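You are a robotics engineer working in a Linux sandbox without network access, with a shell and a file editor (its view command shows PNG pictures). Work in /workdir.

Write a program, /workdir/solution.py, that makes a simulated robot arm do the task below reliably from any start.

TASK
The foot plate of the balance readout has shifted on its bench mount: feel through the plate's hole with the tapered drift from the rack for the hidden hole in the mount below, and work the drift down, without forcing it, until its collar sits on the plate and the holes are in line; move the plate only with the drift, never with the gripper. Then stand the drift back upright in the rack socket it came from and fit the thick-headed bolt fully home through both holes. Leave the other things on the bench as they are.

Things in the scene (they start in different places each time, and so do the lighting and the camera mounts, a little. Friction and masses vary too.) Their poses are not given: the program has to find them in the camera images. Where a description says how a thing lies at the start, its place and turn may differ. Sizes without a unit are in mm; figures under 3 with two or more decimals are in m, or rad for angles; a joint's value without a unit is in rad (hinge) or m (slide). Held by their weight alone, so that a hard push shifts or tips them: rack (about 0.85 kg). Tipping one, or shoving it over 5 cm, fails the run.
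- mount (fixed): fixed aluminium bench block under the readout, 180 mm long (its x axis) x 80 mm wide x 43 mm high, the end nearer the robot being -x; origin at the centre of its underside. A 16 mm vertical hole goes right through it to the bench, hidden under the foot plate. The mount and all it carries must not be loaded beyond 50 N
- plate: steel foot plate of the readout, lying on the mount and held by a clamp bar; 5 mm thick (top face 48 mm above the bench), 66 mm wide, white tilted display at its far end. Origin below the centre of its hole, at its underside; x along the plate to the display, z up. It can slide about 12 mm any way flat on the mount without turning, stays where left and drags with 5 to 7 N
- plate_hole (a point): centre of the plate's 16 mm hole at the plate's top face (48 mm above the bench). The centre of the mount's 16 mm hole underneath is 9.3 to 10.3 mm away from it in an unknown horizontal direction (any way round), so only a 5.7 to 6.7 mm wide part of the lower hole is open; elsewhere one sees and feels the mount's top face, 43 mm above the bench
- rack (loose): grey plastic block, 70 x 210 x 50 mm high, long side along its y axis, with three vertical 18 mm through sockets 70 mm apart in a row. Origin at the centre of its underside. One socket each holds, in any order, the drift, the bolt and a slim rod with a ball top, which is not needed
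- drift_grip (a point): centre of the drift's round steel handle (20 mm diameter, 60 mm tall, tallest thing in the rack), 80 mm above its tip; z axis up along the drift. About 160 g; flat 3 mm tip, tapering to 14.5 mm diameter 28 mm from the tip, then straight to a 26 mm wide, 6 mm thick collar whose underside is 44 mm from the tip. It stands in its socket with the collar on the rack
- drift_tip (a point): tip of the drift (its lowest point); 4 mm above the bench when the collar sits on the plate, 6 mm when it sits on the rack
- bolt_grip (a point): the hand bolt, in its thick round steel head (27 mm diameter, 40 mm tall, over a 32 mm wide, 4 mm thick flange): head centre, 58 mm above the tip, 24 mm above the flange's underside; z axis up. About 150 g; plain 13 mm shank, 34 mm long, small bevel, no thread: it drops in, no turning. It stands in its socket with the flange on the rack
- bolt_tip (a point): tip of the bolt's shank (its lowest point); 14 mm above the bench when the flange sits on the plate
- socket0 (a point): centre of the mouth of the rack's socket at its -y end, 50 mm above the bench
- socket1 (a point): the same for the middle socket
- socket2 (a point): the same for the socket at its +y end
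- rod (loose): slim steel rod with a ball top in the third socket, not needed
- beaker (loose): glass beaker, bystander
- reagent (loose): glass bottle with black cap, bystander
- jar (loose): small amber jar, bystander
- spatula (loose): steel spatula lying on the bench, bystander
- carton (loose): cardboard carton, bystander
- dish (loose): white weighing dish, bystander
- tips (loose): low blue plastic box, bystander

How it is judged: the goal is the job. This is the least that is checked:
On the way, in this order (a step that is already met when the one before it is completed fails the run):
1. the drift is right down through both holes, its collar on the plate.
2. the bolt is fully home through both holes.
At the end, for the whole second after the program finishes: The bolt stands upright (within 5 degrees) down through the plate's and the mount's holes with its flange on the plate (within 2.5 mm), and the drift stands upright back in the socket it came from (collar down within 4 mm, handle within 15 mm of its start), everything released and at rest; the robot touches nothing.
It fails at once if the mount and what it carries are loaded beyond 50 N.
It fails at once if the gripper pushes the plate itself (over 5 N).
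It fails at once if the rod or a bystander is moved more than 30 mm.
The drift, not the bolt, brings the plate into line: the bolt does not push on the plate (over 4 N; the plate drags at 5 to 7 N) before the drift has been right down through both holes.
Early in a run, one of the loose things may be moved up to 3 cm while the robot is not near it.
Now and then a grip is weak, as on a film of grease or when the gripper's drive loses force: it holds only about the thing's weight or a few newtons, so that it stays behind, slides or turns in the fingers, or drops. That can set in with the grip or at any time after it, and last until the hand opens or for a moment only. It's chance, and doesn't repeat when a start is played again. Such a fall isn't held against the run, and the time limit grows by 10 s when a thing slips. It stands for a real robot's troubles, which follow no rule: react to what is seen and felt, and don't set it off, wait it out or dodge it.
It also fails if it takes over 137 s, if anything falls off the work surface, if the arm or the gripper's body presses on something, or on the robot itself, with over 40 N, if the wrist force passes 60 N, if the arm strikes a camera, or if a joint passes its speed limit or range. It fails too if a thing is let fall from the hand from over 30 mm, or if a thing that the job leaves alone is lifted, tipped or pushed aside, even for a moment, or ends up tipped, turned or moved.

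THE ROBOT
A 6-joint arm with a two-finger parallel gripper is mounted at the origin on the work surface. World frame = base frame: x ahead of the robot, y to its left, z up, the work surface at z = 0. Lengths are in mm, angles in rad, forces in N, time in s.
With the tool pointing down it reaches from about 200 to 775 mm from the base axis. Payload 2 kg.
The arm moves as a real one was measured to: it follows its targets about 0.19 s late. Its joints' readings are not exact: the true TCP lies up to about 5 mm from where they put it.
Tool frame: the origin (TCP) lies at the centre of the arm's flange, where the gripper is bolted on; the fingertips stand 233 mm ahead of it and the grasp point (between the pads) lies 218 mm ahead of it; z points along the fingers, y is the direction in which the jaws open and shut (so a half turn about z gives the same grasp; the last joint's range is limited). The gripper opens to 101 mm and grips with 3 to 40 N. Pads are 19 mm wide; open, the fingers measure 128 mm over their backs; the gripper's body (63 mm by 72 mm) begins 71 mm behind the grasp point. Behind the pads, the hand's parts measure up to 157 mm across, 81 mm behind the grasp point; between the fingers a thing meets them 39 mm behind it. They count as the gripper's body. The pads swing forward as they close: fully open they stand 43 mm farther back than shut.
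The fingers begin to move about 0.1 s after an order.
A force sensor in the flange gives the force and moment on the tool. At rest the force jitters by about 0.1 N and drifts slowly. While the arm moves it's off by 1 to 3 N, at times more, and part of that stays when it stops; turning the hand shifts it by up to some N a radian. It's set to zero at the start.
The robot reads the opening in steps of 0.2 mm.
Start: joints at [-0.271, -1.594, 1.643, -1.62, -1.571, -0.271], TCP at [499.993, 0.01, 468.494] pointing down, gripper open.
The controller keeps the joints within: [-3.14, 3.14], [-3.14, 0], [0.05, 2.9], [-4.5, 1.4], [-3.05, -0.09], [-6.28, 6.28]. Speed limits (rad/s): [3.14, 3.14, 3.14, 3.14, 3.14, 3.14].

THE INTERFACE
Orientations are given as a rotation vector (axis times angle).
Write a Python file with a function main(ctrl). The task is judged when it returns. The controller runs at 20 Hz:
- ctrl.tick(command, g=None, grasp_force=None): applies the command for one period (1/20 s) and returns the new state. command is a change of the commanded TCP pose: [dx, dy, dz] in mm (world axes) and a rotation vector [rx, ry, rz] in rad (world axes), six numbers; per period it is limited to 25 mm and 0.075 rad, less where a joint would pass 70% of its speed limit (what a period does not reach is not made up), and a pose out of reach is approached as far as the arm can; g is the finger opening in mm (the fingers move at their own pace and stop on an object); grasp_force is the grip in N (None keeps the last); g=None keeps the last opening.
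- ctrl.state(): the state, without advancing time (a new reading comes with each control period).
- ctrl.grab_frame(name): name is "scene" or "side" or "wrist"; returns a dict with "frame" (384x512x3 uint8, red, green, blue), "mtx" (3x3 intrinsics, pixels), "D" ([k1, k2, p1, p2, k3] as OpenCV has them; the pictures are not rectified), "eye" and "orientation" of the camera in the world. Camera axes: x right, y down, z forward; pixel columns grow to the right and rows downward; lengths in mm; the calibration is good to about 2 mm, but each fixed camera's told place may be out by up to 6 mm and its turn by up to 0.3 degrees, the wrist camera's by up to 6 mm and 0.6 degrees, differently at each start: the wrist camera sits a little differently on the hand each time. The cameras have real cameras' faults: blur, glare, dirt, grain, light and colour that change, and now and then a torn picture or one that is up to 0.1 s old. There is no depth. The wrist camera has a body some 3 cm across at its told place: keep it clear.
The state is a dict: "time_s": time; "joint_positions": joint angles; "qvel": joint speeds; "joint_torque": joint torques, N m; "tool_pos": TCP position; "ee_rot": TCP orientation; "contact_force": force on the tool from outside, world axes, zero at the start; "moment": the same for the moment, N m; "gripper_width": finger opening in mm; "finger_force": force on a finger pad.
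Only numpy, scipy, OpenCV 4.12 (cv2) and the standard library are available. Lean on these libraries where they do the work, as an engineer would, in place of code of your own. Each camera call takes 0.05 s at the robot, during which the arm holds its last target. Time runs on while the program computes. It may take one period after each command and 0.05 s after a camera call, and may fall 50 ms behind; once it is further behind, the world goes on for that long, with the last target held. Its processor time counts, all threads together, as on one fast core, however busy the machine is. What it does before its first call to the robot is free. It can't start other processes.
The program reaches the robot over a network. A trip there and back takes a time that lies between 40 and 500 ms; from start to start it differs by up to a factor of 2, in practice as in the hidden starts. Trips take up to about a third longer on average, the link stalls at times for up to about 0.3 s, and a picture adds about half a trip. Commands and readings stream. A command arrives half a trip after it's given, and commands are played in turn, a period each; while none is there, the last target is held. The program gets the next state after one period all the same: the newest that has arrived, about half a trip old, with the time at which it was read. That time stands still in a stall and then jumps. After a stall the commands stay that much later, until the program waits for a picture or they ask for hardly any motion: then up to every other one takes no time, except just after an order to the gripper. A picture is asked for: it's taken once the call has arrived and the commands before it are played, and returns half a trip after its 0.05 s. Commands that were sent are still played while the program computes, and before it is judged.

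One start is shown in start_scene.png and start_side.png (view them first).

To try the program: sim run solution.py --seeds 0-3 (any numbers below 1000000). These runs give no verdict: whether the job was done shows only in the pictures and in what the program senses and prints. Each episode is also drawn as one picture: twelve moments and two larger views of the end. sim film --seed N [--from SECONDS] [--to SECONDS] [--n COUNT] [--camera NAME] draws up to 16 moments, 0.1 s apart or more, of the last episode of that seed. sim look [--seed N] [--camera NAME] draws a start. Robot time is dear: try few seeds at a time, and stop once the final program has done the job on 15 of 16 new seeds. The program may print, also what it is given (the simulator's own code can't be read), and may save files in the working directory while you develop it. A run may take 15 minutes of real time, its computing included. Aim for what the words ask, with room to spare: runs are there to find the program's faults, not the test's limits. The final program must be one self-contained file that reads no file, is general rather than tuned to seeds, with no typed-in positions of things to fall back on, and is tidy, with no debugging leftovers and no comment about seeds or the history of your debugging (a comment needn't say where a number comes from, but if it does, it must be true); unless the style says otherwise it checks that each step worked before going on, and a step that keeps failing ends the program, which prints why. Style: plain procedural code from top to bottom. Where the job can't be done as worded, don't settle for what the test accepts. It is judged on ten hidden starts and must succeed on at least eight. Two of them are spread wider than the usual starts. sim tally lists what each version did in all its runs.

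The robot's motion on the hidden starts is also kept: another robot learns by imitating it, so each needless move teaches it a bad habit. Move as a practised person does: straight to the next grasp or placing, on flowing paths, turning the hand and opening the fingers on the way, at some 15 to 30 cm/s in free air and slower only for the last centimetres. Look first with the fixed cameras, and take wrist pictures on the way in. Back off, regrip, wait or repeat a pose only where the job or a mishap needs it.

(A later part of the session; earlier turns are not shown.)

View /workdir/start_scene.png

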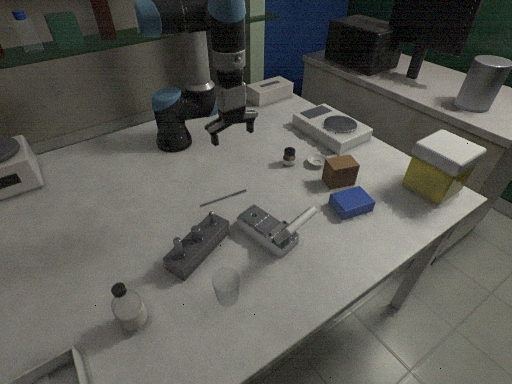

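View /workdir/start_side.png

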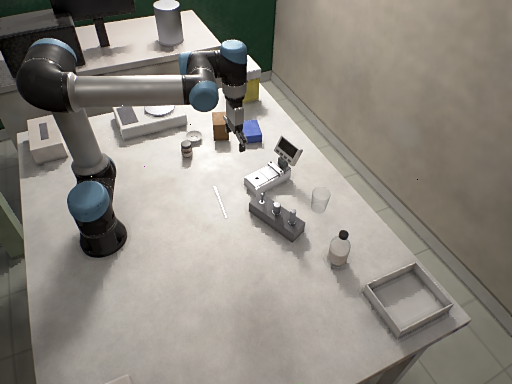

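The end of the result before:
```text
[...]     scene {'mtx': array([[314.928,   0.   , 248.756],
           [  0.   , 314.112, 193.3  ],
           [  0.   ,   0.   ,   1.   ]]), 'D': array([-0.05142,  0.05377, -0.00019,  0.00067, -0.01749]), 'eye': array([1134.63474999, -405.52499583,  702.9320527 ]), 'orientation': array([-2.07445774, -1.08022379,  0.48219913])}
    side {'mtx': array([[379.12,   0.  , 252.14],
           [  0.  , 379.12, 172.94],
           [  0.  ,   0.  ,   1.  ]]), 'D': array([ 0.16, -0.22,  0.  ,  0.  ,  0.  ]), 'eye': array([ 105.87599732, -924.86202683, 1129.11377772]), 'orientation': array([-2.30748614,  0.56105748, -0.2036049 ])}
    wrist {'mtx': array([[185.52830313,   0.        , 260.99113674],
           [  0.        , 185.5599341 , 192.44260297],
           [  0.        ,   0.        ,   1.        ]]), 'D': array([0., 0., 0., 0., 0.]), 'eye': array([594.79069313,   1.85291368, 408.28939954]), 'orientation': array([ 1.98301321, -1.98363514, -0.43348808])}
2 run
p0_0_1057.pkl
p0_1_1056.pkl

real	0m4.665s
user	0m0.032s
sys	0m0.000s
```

```bash
cd /workdir; for s in 2 3 4 5 6 7 8 9 10 11 12 13; do sim look --seed $s --camera wrist >/dev/null; done; ls pics; python3 -c "
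import cv2,numpy as np
ims=[cv2.imread('pics/look_%d.png'%i) for i in range(4,16)]
print(ims[0].shape)
cv2.imwrite('m.png',np.vstack([np.hstack(ims[i*3:i*3+3]) for i in range(4)]))
"; python3 -c "import matplotlib; print('mpl')"
```

View /workdir/m.png

```text
look_1.png
look_10.png
look_11.png
look_12.png
look_13.png
look_14.png
look_15.png
look_2.png
look_3.png
look_4.png
look_5.png
look_6.png
look_7.png
look_8.png
look_9.png
(384, 512, 3)
Traceback (most recent call last):
  File "<string>", line 1, in <module>
    import matplotlib; print('mpl')
    ^^^^^^^^^^^^^^^^^
ModuleNotFoundError: No module named 'matplotlib'
```

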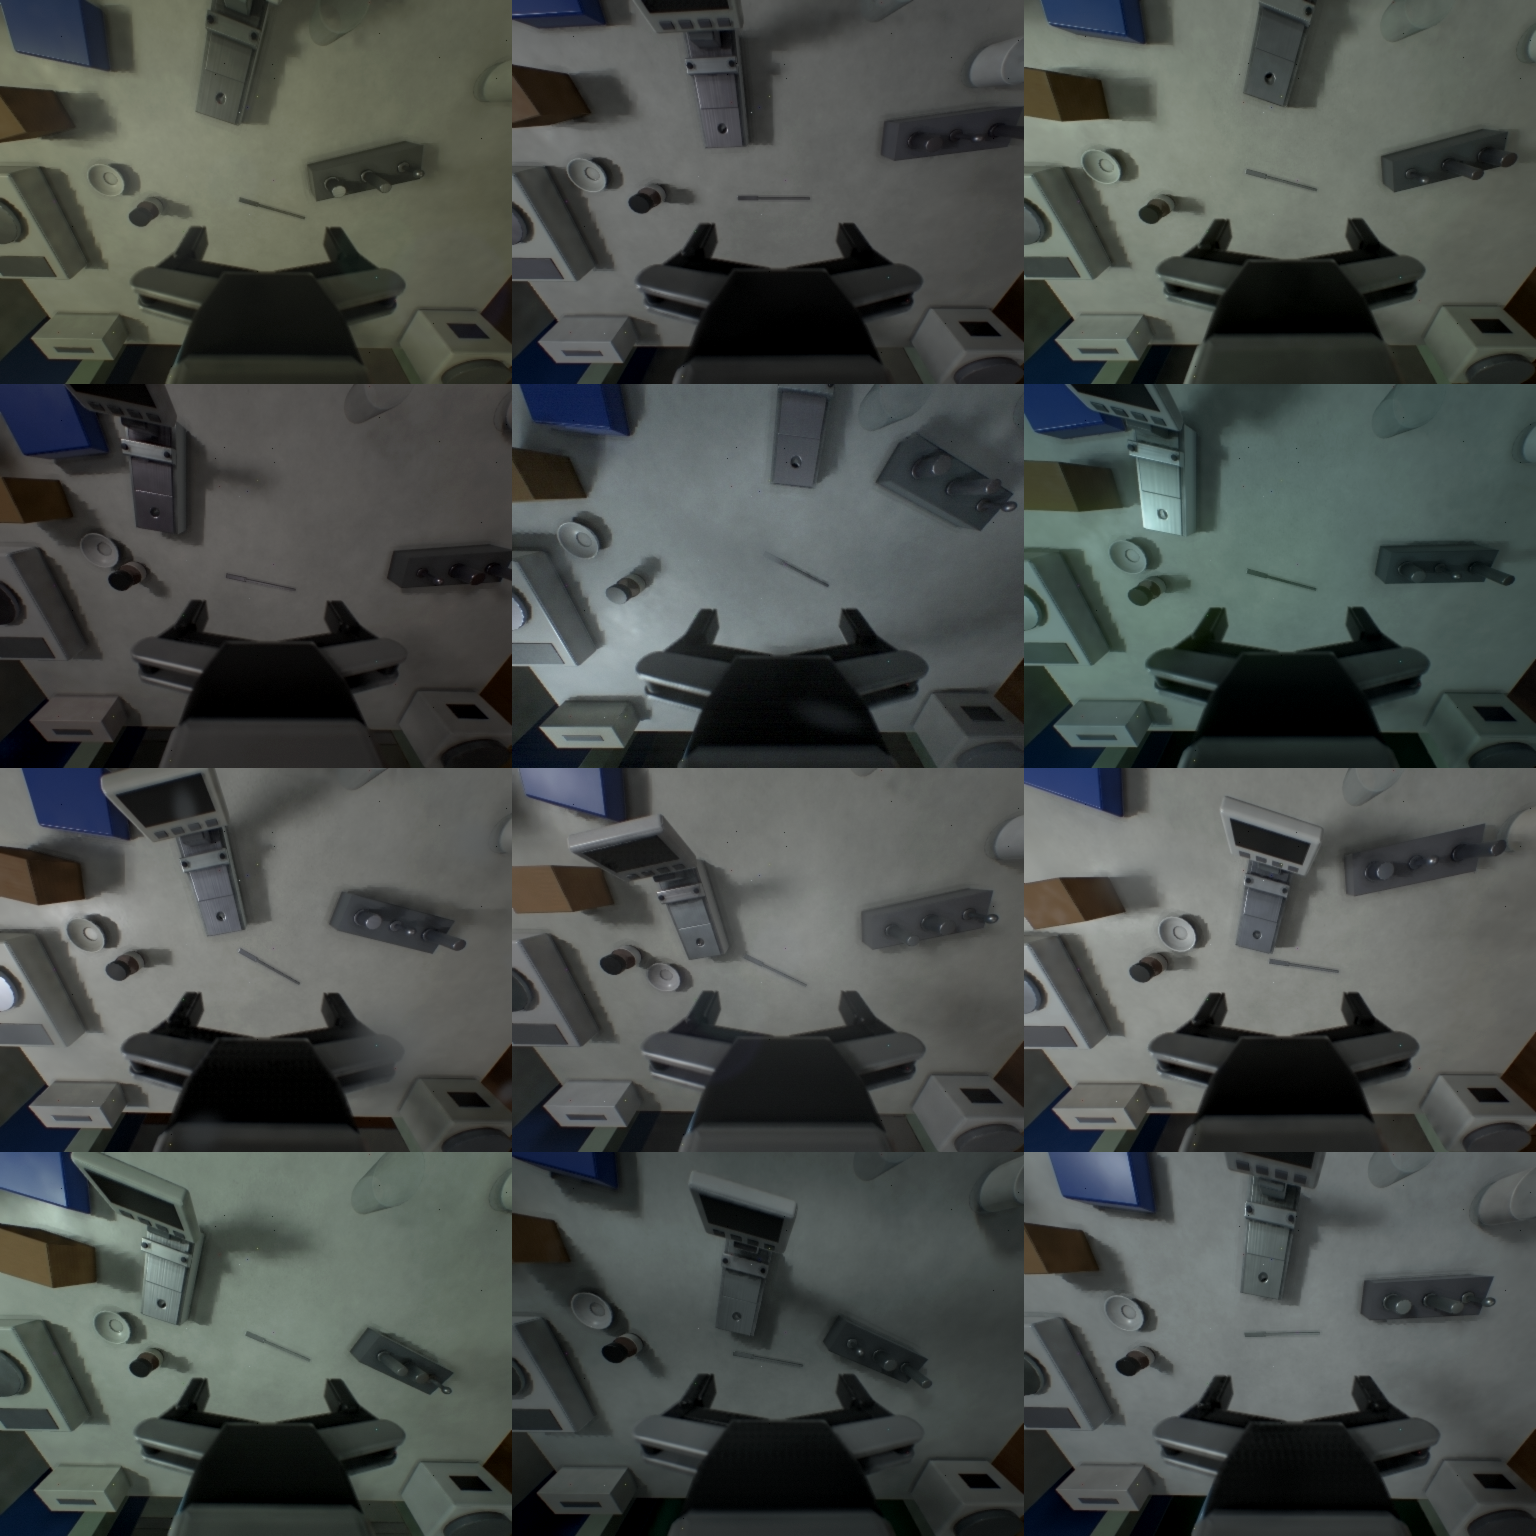

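```bash
cd /workdir; cat > dev/lib.py <<'E'
import numpy as np, cv2, pickle, glob
from scipy.spatial.transform import Rotation as Rot
def R(v): return Rot.from_rotvec(v).as_matrix()
def back(f,uv,z):
    n=cv2.undistortPoints(np.array(uv,float).reshape(-1,1,2),f['mtx'],f['D']).reshape(-1,2)
    d=np.c_[n,np.ones(len(n))]@R(f['orientation']).T
    return f['eye']+d*((z-f['eye'][2])/d[:,2])[:,None]
def proj(f,P):
    Rm=R(f['orientation']); c=(np.asarray(P,float).reshape(-1,3)-f['eye'])@Rm
    return cv2.projectPoints(c,np.zeros(3),np.zeros(3),f['mtx'],f['D'])[0].reshape(-1,2)
def crop(im,c,h,k,stretch=True):
    x,y=int(c[0]),int(c[1]); p=cv2.copyMakeBorder(im,200,200,200,200,0)
    a=p[y+200-h:y+200+h,x+200-h:x+200+h].astype(float)
    if stretch: a=a/np.percentile(a,99)*240
    return cv2.resize(a.clip(0,255).astype(np.uint8),None,fx=k,fy=k,interpolation=cv2.INTER_CUBIC)[:,:,::-1]
E
python3 -c "
import sys;sys.path.insert(0,'dev')
from lib import *
d=pickle.load(open('data/p0_1_1056.pkl','rb'));f=d['wrist']
print(back(f,[[244,121]],48),back(f,[[330,102],[371,89],[415,75]],56))
"
cat > dev/probe1.py <<'E'
import numpy as np, pickle, os
def main(ctrl):
    out={'s0':ctrl.state()}
    for n in ['scene','side','wrist']:
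        out[n]=ctrl.grab_frame(n)
    pickle.dump(out,open('data/st_%d.pkl'%int(out['scene']['eye'][0]*1000),'wb'))
    print(int(out['scene']['eye'][0]*1000))
E
sim run dev/probe1.py --seeds 0-19 | grep -A2 -E "^seed" | grep -v peaks | head -80; ls data
```

```text
[[572.04597621  32.60683655  48.        ]] [[ 602.84289256 -116.08675916   56.        ]
 [ 622.27247255 -181.29745848   56.        ]
 [ 642.11533704 -247.6458992    56.        ]]
seed 0: ran (3.44 s)
  printed:
--
seed 1: ran (2.97 s)
  printed:
--
seed 2: ran (2.55 s)
  printed:
--
seed 3: ran (2.95 s)
  printed:
--
seed 4: ran (2.52 s)
  printed:
--
seed 5: ran (2.79 s)
  printed:
--
seed 6: ran (3.06 s)
  printed:
--
seed 7: ran (3.47 s)
  printed:
--
seed 8: ran (2.83 s)
  printed:
--
seed 9: ran (2.57 s)
  printed:
--
seed 10: ran (2.81 s)
  printed:
--
seed 11: ran (2.93 s)
  printed:
--
seed 12: ran (2.62 s)
  printed:
--
seed 13: ran (3.48 s)
  printed:
--
seed 14: ran (2.58 s)
  printed:
--
seed 15: ran (2.67 s)
  printed:
--
seed 16: ran (2.9 s)
  printed:
--
seed 17: ran (3.13 s)
  printed:
--
seed 18: ran (3.27 s)
  printed:
--
seed 19: ran (3.01 s)
  printed:
p0_0_1057.pkl
p0_1_1056.pkl
st_1123759.pkl
st_1126169.pkl
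st_1131432.pkl
st_1133375.pkl
st_1133393.pkl
st_1134634.pkl
st_1134944.pkl
st_1137332.pkl
st_1137872.pkl
st_1138978.pkl
st_1143119.pkl
st_1144363.pkl
st_1146633.pkl
st_1149965.pkl
st_1150142.pkl
st_1150207.pkl
st_1155824.pkl
st_1156502.pkl
st_1159404.pkl
st_1163422.pkl
```

```bash
cd /workdir; cat > dev/probe2.py <<'E'
import numpy as np, pickle, os
from scipy.spatial.transform import Rotation as Rot
def main(ctrl):
    s=ctrl.state(); cur=np.r_[s['tool_pos'],0.]; log=[]; out=[]
    def move(p,g=None):
        nonlocal cur
        p=np.array(p,float); d=p-cur; T=max(np.linalg.norm(d[:3])/150,abs(d[3])/0.7,0.5); n=int(T*20)+1; s0=cur.copy()
        for i in range(1,n+1):
            u=i/n; q=s0+d*(10*u**3-15*u**4+6*u**5); e=q-cur
            st=ctrl.tick([e[0],e[1],e[2],0,0,e[3]],g); cur=q; log.append((cur.copy(),st))
        for i in range(6): log.append((cur.copy(),ctrl.tick(np.zeros(6))))
    def pic(names=('wrist',)):
        o={n:ctrl.grab_frame(n) for n in names}; o['s']=ctrl.state(); out.append(o)
    pic(('wrist','side'))
    move([520,-80,420,1.2],80); pic()
    move([520,-80,420,0.0],60); pic()
    move([560,-40,420,-1.2],45); pic()
    move([520,0,400,0],45); pic()
    move([500,32,330,0],30); pic(('wrist','side','scene'))
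    move([480,32,300,0],20); pic()
    move([540,32,340,0],0); pic()
    move([560,-116,400,0],45); pic()
    move([602,-116,370,0],45); pic(('wrist','side','scene'))
    move([560,-180,370,0],45); pic()
    pickle.dump((out,log),open('data/p2.pkl','wb'))
E
sim run dev/probe2.py --seeds 0
python3 -c "
import sys;sys.path.insert(0,'dev')
from lib import *
o,log=pickle.load(open('data/p2.pkl','rb'))
ims=[a['wrist']['frame'][:,:,::-1] for a in o]+[o[9]['side']['frame'][:,:,::-1]]
cv2.imwrite('m.png',np.vstack([np.hstack(ims[i*3:i*3+3]) for i in range(4)]))
for a in o: print(a['s']['tool_pos'],a['s']['gripper_width'],a['s']['contact_force'])
for c,s in log[:70]: print(np.round(c,2),round(s['time_s'],2),s['tool_pos'].round(2),s['contact_force'].round(2),s['gripper_width'])
"
```

View /workdir/m.png

```text
seed 0: ran (26.77 s)
  peaks (forces smoothed over 0.04 s; joint_speed as a share of its limit): {'wrist_N': 1.21, 'joint_speed': 0.44}
seed 0 drawn, picture: /workdir/pics/film_23_0.png
1 run
[4.99992970e+02 5.81923463e-03 4.68498566e+02] 100.825 [-0.00330101 -0.00998374 -0.10515313]
[519.99999056 -79.99461148 420.011456  ] 79.92 [-5.83921578 -1.69788889 -0.65678021]
[520.00329735 -79.99474088 420.00535079] 59.94 [-0.51174696  0.73174826 -0.1372483 ]
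[560.00229156 -40.00149878 420.00266757] 44.955000000000005 [ 3.67659588 -3.91385794 -0.149578  ]
[ 5.20006814e+02 -7.94909313e-04  4.00002462e+02] 44.955000000000005 [-0.11694509  0.2090373  -0.32638029]
[500.00219318  32.00101031 330.00734792] 29.97 [-0.10454424  0.27739523  0.07289441]
[480.01808442  32.0023541  300.03083499] 19.98 [-0.14301835  0.25582679 -0.53300382]
[539.93221777  32.00288602 339.95557441] -0.0 [-0.35764271 -0.59087776 -0.14073577]
[ 559.99905769 -115.97372132  399.99875119] 44.955000000000005 [ 0.3959904  -0.23547194 -0.48853513]
[ 602.00290752 -115.99687751  369.99509219] 44.955000000000005 [-0.63280763  0.40891964  0.14840483]
[ 560.14261562 -179.80078818  370.00952011] 44.955000000000005 [-0.31807959  0.3577263  -0.55563651]
[ 5.0000e+02 -1.0000e-02  4.6848e+02  0.0000e+00] 1.27 [4.9999e+02 1.0000e-02 4.6849e+02] [ 0.13 -0.09  0.07] 100.825
[ 5.0003e+02 -1.3000e-01  4.6841e+02  0.0000e+00] 1.32 [4.9999e+02 1.0000e-02 4.6850e+02] [ 0.06 -0.08 -0.04] 100.825
[ 5.0010e+02 -4.4000e-01  4.6822e+02  1.0000e-02] 1.37 [5.0000e+02 1.0000e-02 4.6849e+02] [-0.13  0.28  0.14] 100.825
[ 5.0024e+02 -9.9000e-01  4.6788e+02  1.0000e-02] 1.4 [500.     0.   468.48] [ 0.12  0.04 -0.09] 100.825
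[ 5.0046e+02 -1.8600e+00  4.6736e+02  3.0000e-02] 1.45 [4.9999e+02 1.0000e-02 4.6849e+02] [-0.01  0.02  0.1 ] 100.825
[ 5.0076e+02 -3.0600e+00  4.6663e+02  5.0000e-02] 1.57 [4.9999e+02 1.0000e-02 4.6849e+02] [ 0.08 -0.09 -0.01] 100.825
[ 5.0115e+02 -4.6300e+00  4.6568e+02  7.0000e-02] 1.61 [4.9999e+02 1.0000e-02 4.6849e+02] [0.12 0.05 0.07] 100.825
[ 5.0164e+02 -6.5700e+00  4.6450e+02  1.0000e-01] 1.66 [4.9999e+02 1.0000e-02 4.6850e+02] [0.18 0.01 0.09] 100.825
[ 5.0222e+02 -8.8900e+00  4.6310e+02  1.3000e-01] 1.71 [4.9999e+02 1.0000e-02 4.6850e+02] [0.14 0.03 0.1 ] 100.825
[ 5.0289e+02 -1.1570e+01  4.6147e+02  1.7000e-01] 1.77 [4.9999e+02 1.0000e-02 4.6849e+02] [ 0.12 -0.09 -0.04] 100.825
[ 5.0364e+02 -1.4590e+01  4.5964e+02  2.2000e-01] 1.82 [ 5.000e+02 -1.000e-02  4.685e+02] [ 0.18 -0.09 -0.08] 99.715
[ 5.0448e+02 -1.7930e+01  4.5762e+02  2.7000e-01] 1.83 [ 5.000e+02 -2.000e-02  4.685e+02] [ 0.07 -0.16 -0.18] 98.605
[ 5.0538e+02 -2.1540e+01  4.5543e+02  3.2000e-01] 1.88 [ 5.0001e+02 -8.0000e-02  4.6846e+02] [ 0.29  0.02 -0.11] 95.275
[ 5.0634e+02 -2.5390e+01  4.5310e+02  3.8000e-01] 1.93 [ 5.0005e+02 -2.2000e-01  4.6837e+02] [ 0.49  0.26 -0.05] 90.835
[ 5.0735e+02 -2.9430e+01  4.5065e+02  4.4000e-01] 1.97 [ 5.0010e+02 -4.0000e-01  4.6825e+02] [ 0.51  0.42 -0.25] 87.505
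[ 5.0840e+02 -3.3600e+01  4.4812e+02  5.0000e-01] 2.02 [500.2   -0.83 468.01] [-0.29  0.77 -0.31] 81.77
[509.46 -37.86 445.54   0.57] 2.1 [500.52  -2.09 467.24] [-0.85  0.5  -0.45] 79.92
[510.53 -42.14 442.95   0.63] 2.15 [500.81  -3.24 466.55] [-0.93  1.29 -0.98] 79.92
[511.6  -46.39 440.37   0.7 ] 2.17 [500.93  -3.7  466.27] [-0.76  0.91 -0.74] 79.92
[512.64 -50.57 437.84   0.76] 2.22 [501.33  -5.3  465.3 ] [-2.07  0.33 -0.34] 79.92
[513.65 -54.6  435.39   0.82] 2.27 [501.82  -7.25 464.14] [-1.71  0.83  0.5 ] 79.92
[514.61 -58.45 433.06   0.88] 2.37 [503.08 -12.18 461.13] [-1.87  0.27 -1.04] 79.92
[515.51 -62.06 430.87   0.93] 2.39 [503.45 -13.63 460.25] [-1.85  0.29 -0.79] 79.92
[516.35 -65.4  428.85   0.98] 2.42 [503.83 -15.14 459.34] [-1.37  0.73 -0.08] 79.92
[517.1  -68.42 427.02   1.03] 2.47 [504.66 -18.4  457.36] [-1.59  0.9  -0.05] 79.92
[517.78 -71.1  425.39   1.07] 2.51 [505.4  -21.32 455.59] [-2.57 -0.38 -0.74] 79.92
[518.35 -73.42 423.99   1.1 ] 2.56 [506.34 -25.02 453.34] [-2.    0.49  0.32] 79.92
[518.84 -75.37 422.81   1.13] 2.61 [507.34 -28.93 450.94] [-2.32 -0.08 -0.43] 79.92
[519.23 -76.93 421.86   1.15] 2.69 [509.05 -35.71 446.84] [-3.73 -0.15 -0.45] 79.92
[519.53 -78.14 421.13   1.17] 2.77 [510.61 -41.95 443.06] [-2.62  1.4  -1.2 ] 79.92
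[519.75 -79.   420.61   1.19] 2.82 [511.6  -45.95 440.62] [-3.36 -0.4  -0.09] 79.92
[519.89 -79.56 420.27   1.19] 2.87 [512.36 -49.18 438.67] [-3.99 -1.17 -0.09] 79.92
[519.97 -79.86 420.08   1.2 ] 2.92 [513.08 -52.06 436.94] [-3.17  0.1  -0.4 ] 79.92
[520.   -79.98 420.01   1.2 ] 2.96 [513.71 -54.56 435.43] [-4.39 -0.38  0.53] 79.92
[520.  -80.  420.    1.2] 2.96 [513.71 -54.56 435.43] [-4.39 -0.38  0.53] 79.92
[520.  -80.  420.    1.2] 3.01 [514.49 -57.68 433.54] [-5.61 -1.58 -0.27] 79.92
[520.  -80.  420.    1.2] 3.06 [515.29 -60.85 431.62] [-3.32 -0.65  0.13] 79.92
[520.  -80.  420.    1.2] 3.14 [516.54 -65.91 428.53] [-5.08 -2.07 -0.19] 79.92
[520.  -80.  420.    1.2] 3.21 [517.43 -69.5  426.35] [-5.25 -1.98 -0.42] 79.92
[520.  -80.  420.    1.2] 3.26 [518.02 -71.86 424.91] [-4.64 -1.13  0.02] 79.92
[520.  -80.  420.    1.2] 3.3 [518.44 -73.58 423.86] [-5.41 -1.79 -0.93] 79.92
[520.  -80.  420.    1.2] 4.13 [520.   -80.   420.02] [-5.68 -2.09 -0.37] 79.92
[520.  -80.  420.    1.2] 4.18 [520. -80. 420.] [-5.83 -1.92 -0.76] 79.92
[520.   -80.   420.     1.19] 4.22 [520. -80. 420.] [-5.56 -1.76 -0.43] 79.92
[520.   -80.   420.     1.19] 4.23 [520. -80. 420.] [-5.68 -1.9  -0.64] 79.92
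[520.   -80.   420.     1.17] 4.28 [520.   -79.99 420.01] [-5.74 -1.87 -0.81] 79.92
[520.   -80.   420.     1.15] 4.4 [520. -80. 420.] [-5.91 -1.81 -0.45] 79.92
[520.   -80.   420.     1.13] 4.44 [520.01 -80.   420.  ] [-5.65 -1.88 -0.57] 79.92
[520.  -80.  420.    1.1] 4.45 [520.   -79.99 420.01] [-5.78 -1.76 -0.6 ] 79.92
[520.   -80.   420.     1.07] 4.5 [520.   -79.99 420.  ] [-5.63 -1.84 -0.52] 79.92
[520.   -80.   420.     1.03] 4.55 [520. -80. 420.] [-5.72 -1.74 -0.46] 79.92
[520.   -80.   420.     0.98] 4.64 [520.   -80.   420.02] [-5.58 -2.05 -0.78] 78.81
[520.   -80.   420.     0.93] 4.67 [520.   -79.99 420.02] [-5.76 -2.12 -1.23] 76.03500000000001
[520.   -80.   420.     0.88] 4.67 [520.   -80.   420.02] [-5.77 -1.78 -1.19] 74.92500000000001
[520.   -80.   420.     0.82] 4.72 [520.   -79.99 420.  ] [-5.58 -1.8  -0.94] 68.635
[520.   -80.   420.     0.76] 4.78 [520.   -80.   420.01] [-5.8  -2.17 -0.84] 62.345
[520.  -80.  420.    0.7] 4.89 [520.   -79.99 420.  ] [-5.61 -1.74 -0.7 ] 59.94
[520.   -80.   420.     0.63] 4.96 [520. -80. 420.] [-5.84 -1.6  -0.77] 59.94
[520.   -80.   420.     0.57] 5.01 [520. -80. 420.] [-5.55 -1.95 -0.71] 59.94
[ 5.2e+02 -8.0e+01  4.2e+02  5.0e-01] 5.01 [520. -80. 420.] [-5.55 -1.95 -0.71] 59.94
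[ 5.2e+02 -8.0e+01  4.2e+02  4.4e-01] 5.05 [520.   -80.   420.01] [-5.35 -1.9  -0.19] 59.94
[ 5.2e+02 -8.0e+01  4.2e+02  3.8e-01] 5.1 [520.   -80.   419.99] [-6.07 -1.6  -0.55] 59.94
[ 5.2e+02 -8.0e+01  4.2e+02  3.2e-01] 5.21 [520.   -79.99 420.  ] [-5.38 -2.06 -0.18] 59.94
[ 5.2e+02 -8.0e+01  4.2e+02  2.7e-01] 5.25 [520.   -79.99 420.01] [-5.18 -2.55 -0.13] 59.94
[ 5.2e+02 -8.0e+01  4.2e+02  2.2e-01] 5.3 [520.   -80.   420.01] [-3.94 -0.79 -0.92] 59.94
[ 5.2e+02 -8.0e+01  4.2e+02  1.7e-01] 5.35 [520.   -79.99 420.01] [-4.65 -0.53  0.68] 59.94
[ 5.2e+02 -8.0e+01  4.2e+02  1.3e-01] 5.37 [520. -80. 420.] [-4.8  -0.62  0.43] 59.94
[ 5.2e+02 -8.0e+01  4.2e+02  1.0e-01] 5.42 [520. -80. 420.] [-4.91 -0.56 -0.83] 59.94
[ 5.2e+02 -8.0e+01  4.2e+02  7.0e-02] 5.48 [520.   -80.   420.01] [-4.12 -0.83 -0.5 ] 59.94
[ 5.2e+02 -8.0e+01  4.2e+02  5.0e-02] 5.53 [520.   -79.99 420.01] [-3.55 -0.67 -0.07] 59.94
```

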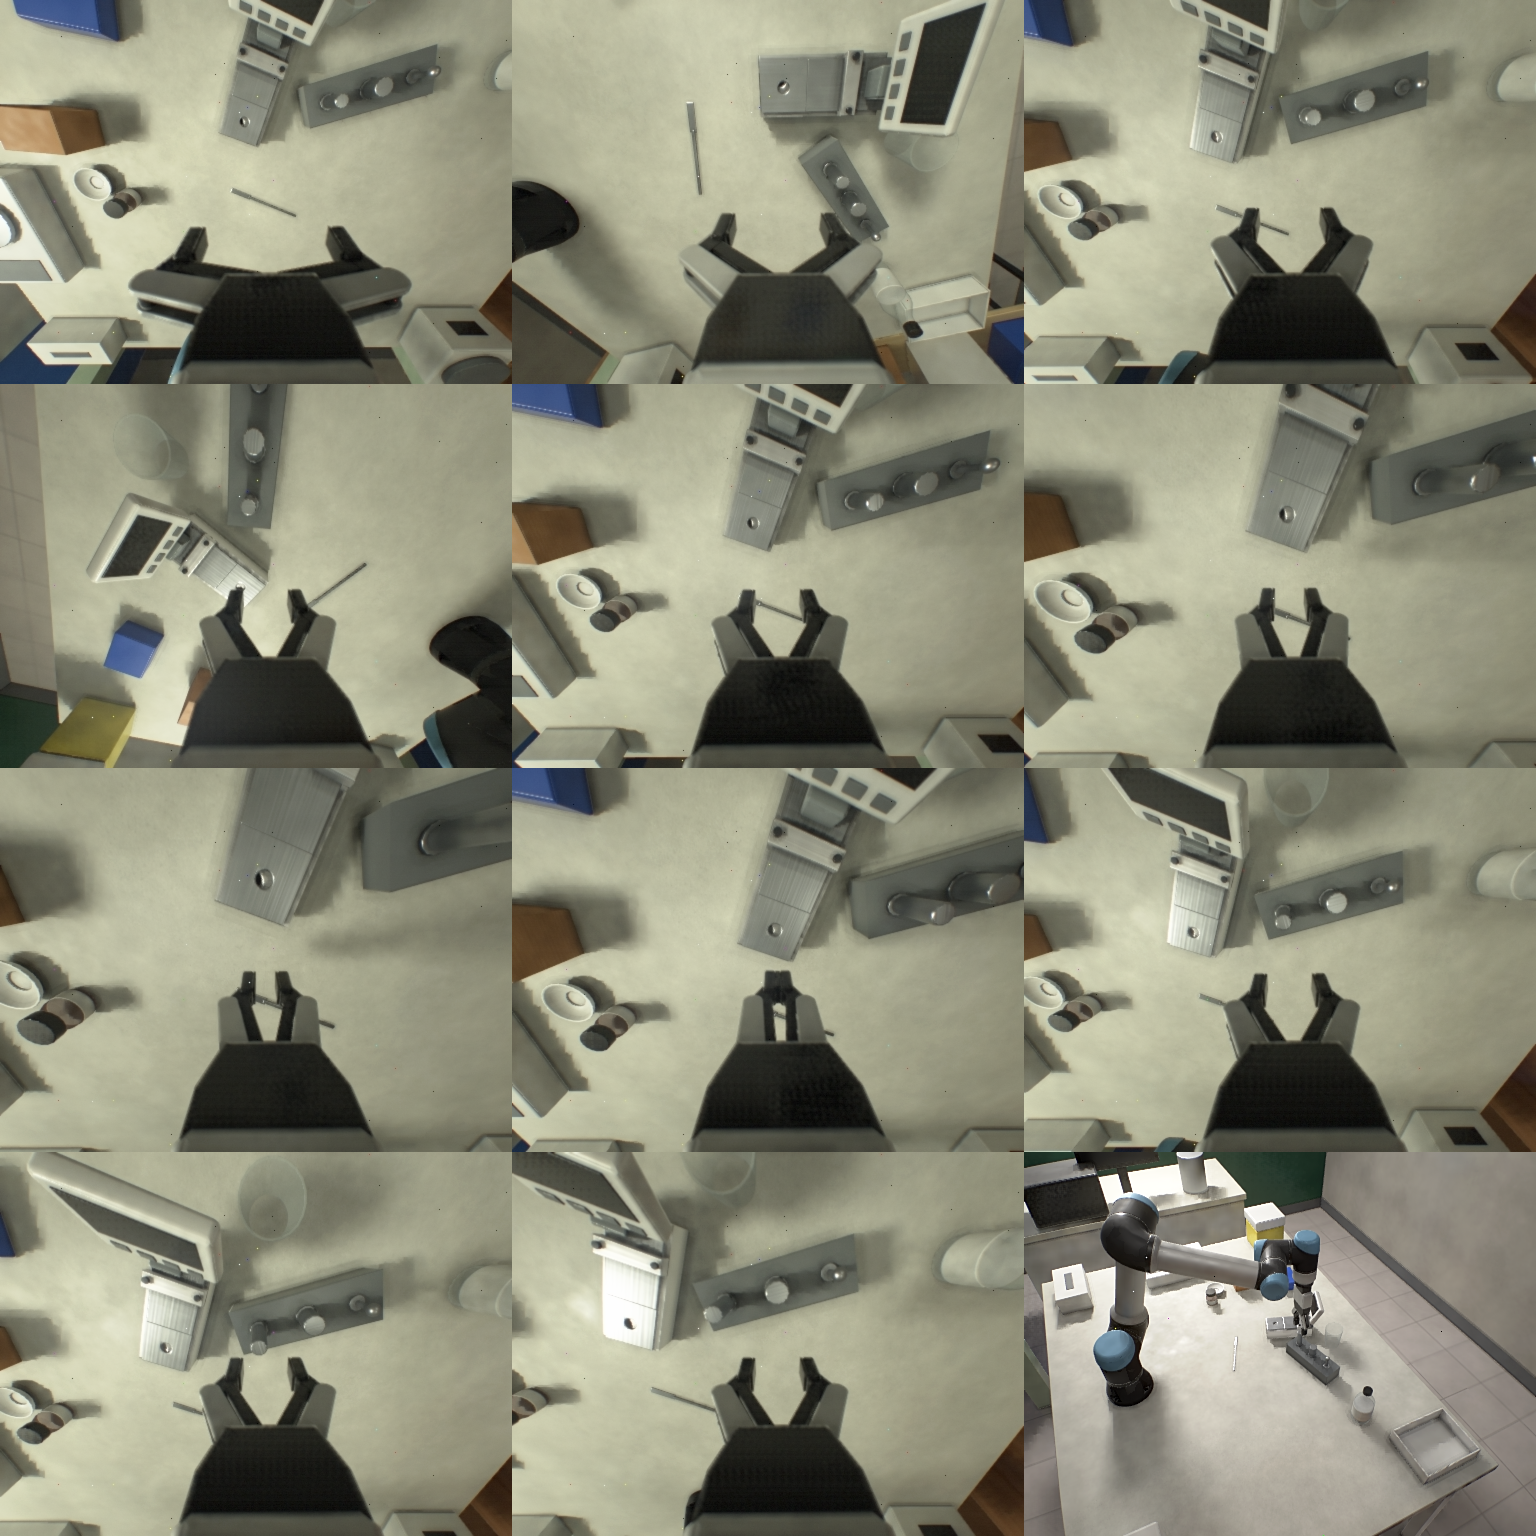

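```bash
cd /workdir; python3 -c "
import sys;sys.path.insert(0,'dev')
from lib import *
o,log=pickle.load(open('data/p2.pkl','rb'))
ims=[crop(o[i]['wrist']['frame'],proj(o[i]['wrist'],[572,32,48])[0],24,8) for i in [0,1,2,4,5,6,7,9]]
r=[crop(o[i]['wrist']['frame'],proj(o[i]['wrist'],[622,-181,60])[0],96,4) for i in [9,10]]
cv2.imwrite('m.png',np.vstack([np.hstack(ims[:4]),np.hstack(ims[4:]),np.hstack(r)]))
r=[crop(o[i]['wrist']['frame'],[266,210],64,6) for i in [4,6]]
r2=[crop(o[0]['side']['frame'],proj(o[0]['side'],[622,-80,60])[0],64,6),crop(o[5]['scene']['frame'],proj(o[5]['scene'],[622,-80,60])[0],64,6)]
cv2.imwrite('m2.png',np.vstack([np.hstack(r),np.hstack(r2)]))
"
```

View /workdir/m.png

View /workdir/m2.png

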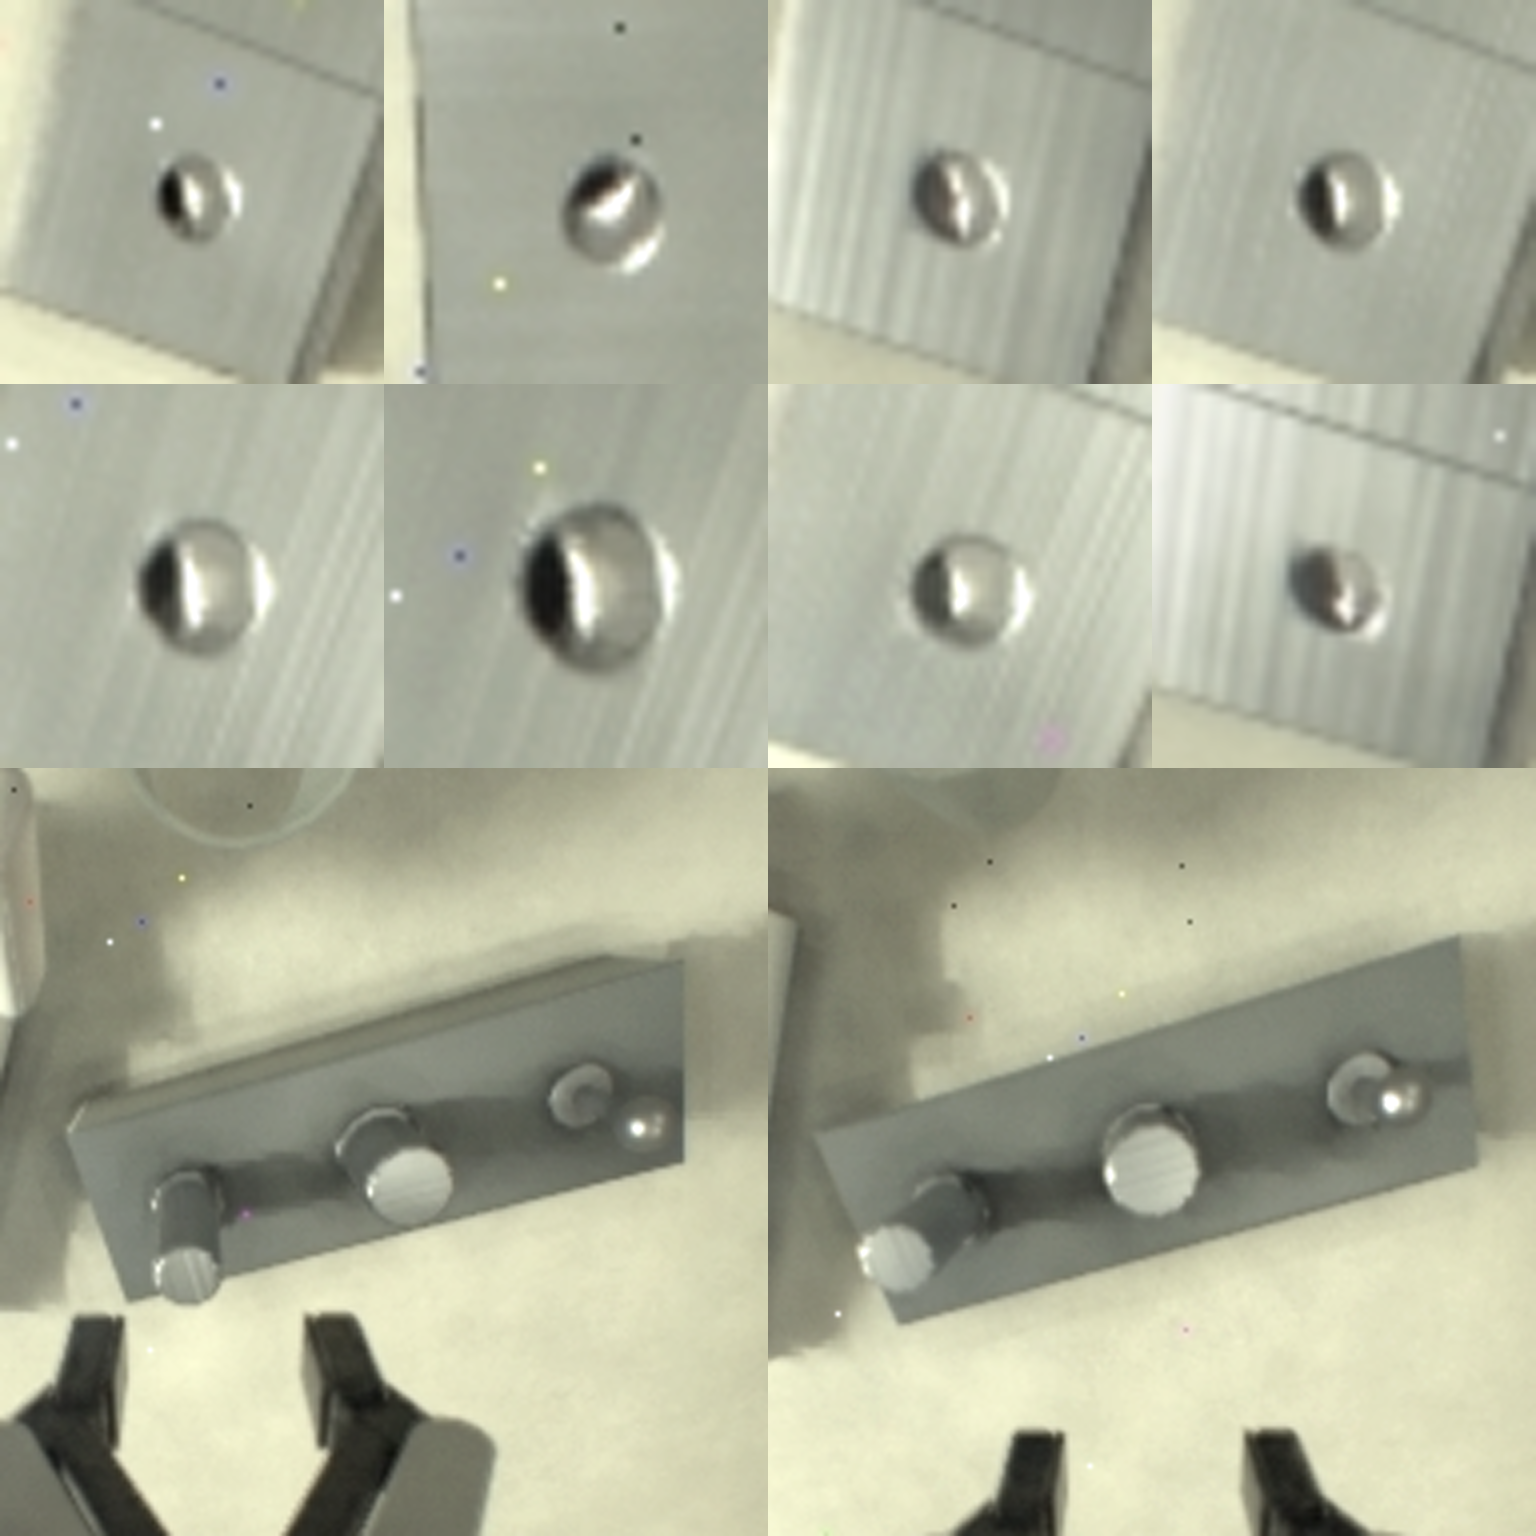

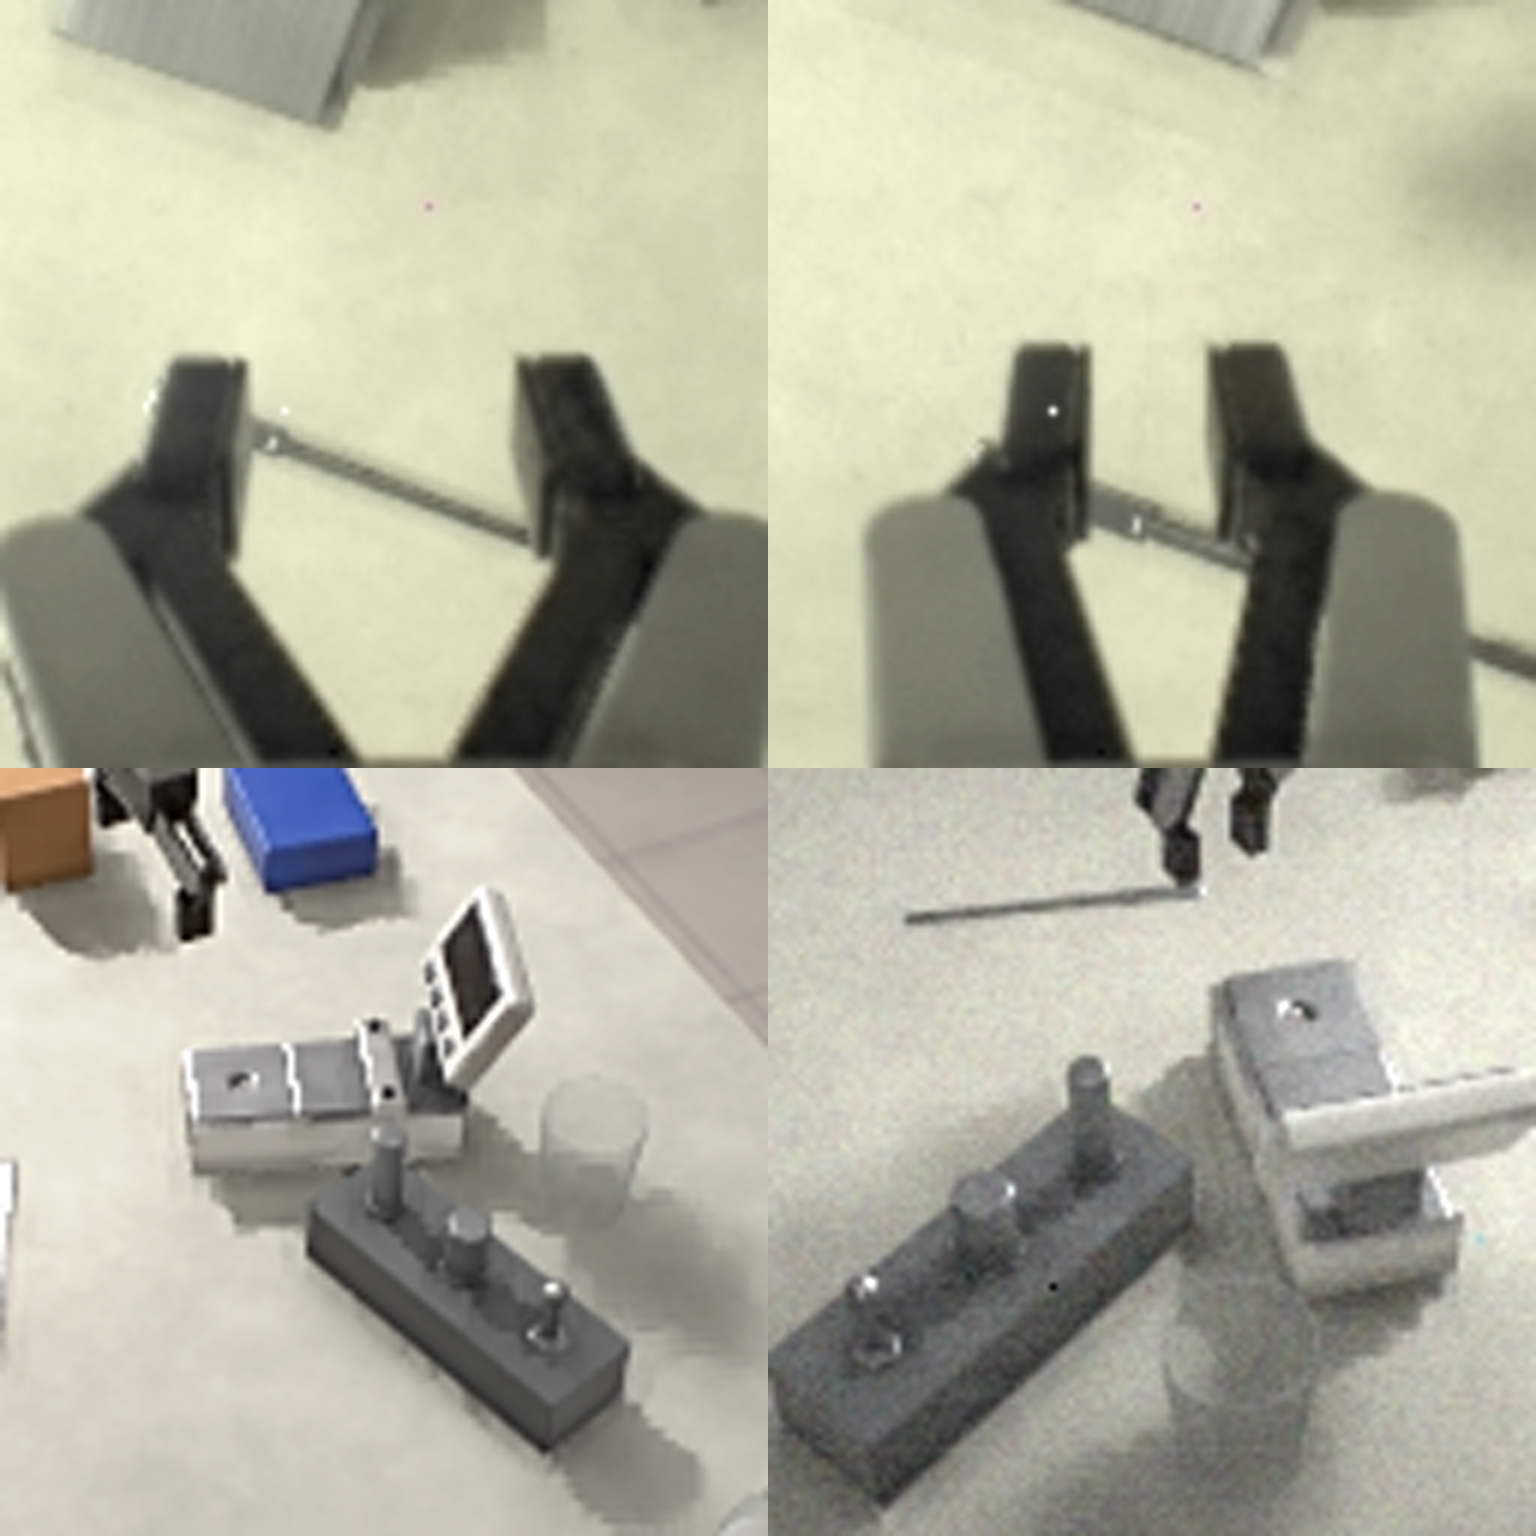

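```bash
cd /workdir; cat > dev/geo.py <<'E'
import sys;sys.path.insert(0,'dev')
from lib import *
from scipy.optimize import least_squares
o,log=pickle.load(open('data/p2.pkl','rb'))
# generic bundle adjustment for the hand-eye offset
sift=cv2.SIFT_create(contrastThreshold=0.01)
F=[a['wrist'] for a in o]
S=[a['s'] for a in o]
def ortho(f,c,yaw,z,xr,yr,k):
    xs=np.arange(xr[0],xr[1],1/k); ys=np.arange(yr[0],yr[1],1/k)
    X,Y=np.meshgrid(xs,ys[::-1]); cs,sn=np.cos(yaw),np.sin(yaw)
    P=np.c_[c[0]+cs*X.ravel()-sn*Y.ravel(),c[1]+sn*X.ravel()+cs*Y.ravel(),np.full(X.size,z)]
    uv=proj(f,P).reshape(*X.shape,2).astype(np.float32)
    im=cv2.remap(f['frame'],uv[...,0],uv[...,1],cv2.INTER_CUBIC)[:,:,::-1].copy()
    for x in range(xr[0],xr[1],10):
        for y in range(yr[0],yr[1],10):
            cv2.circle(im,(int((x-xr[0])*k),int((yr[1]-y)*k)-1),1,(0,0,255) if x%50 and y%50 else (255,0,0),-1)
    return im
ims=[ortho(F[i],[572,32],-0.33,48,(-50,200),(-60,60),3) for i in [0,1,2,4,5,7,8,10]]
cv2.imwrite('m.png',np.vstack([np.hstack(ims[i*2:i*2+2]) for i in range(4)]))
for f,s in zip(F,S):
    Rt=R(s['ee_rot']); print((Rt.T@(f['eye']-s['tool_pos'])).round(2),Rot.from_matrix(Rt.T@R(f['orientation'])).as_rotvec().round(4))
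E
python3 dev/geo.py
```

View /workdir/m.png

```text
[94.8  -1.85 60.2 ] [-0.3379 -0.3375  1.5446]
[94.85 -1.78 60.17] [-0.3378 -0.3378  1.5455]
[94.79 -2.   60.2 ] [-0.3381 -0.3372  1.5429]
[94.81 -1.91 60.2 ] [-0.338  -0.3373  1.5434]
[94.85 -1.65 60.17] [-0.3377 -0.3379  1.5461]
[95.06 -1.49 59.43] [-0.338  -0.3378  1.5445]
[95.04 -1.84 59.85] [-0.338  -0.3376  1.5446]
[93.69 -1.81 60.95] [-0.3378 -0.3374  1.5446]
[94.76 -2.18 60.36] [-0.3379 -0.3375  1.5447]
[93.95 -1.83 59.7 ] [-0.338  -0.3378  1.5445]
[97.03 -4.92 60.13] [-0.3379 -0.3375  1.545 ]
```

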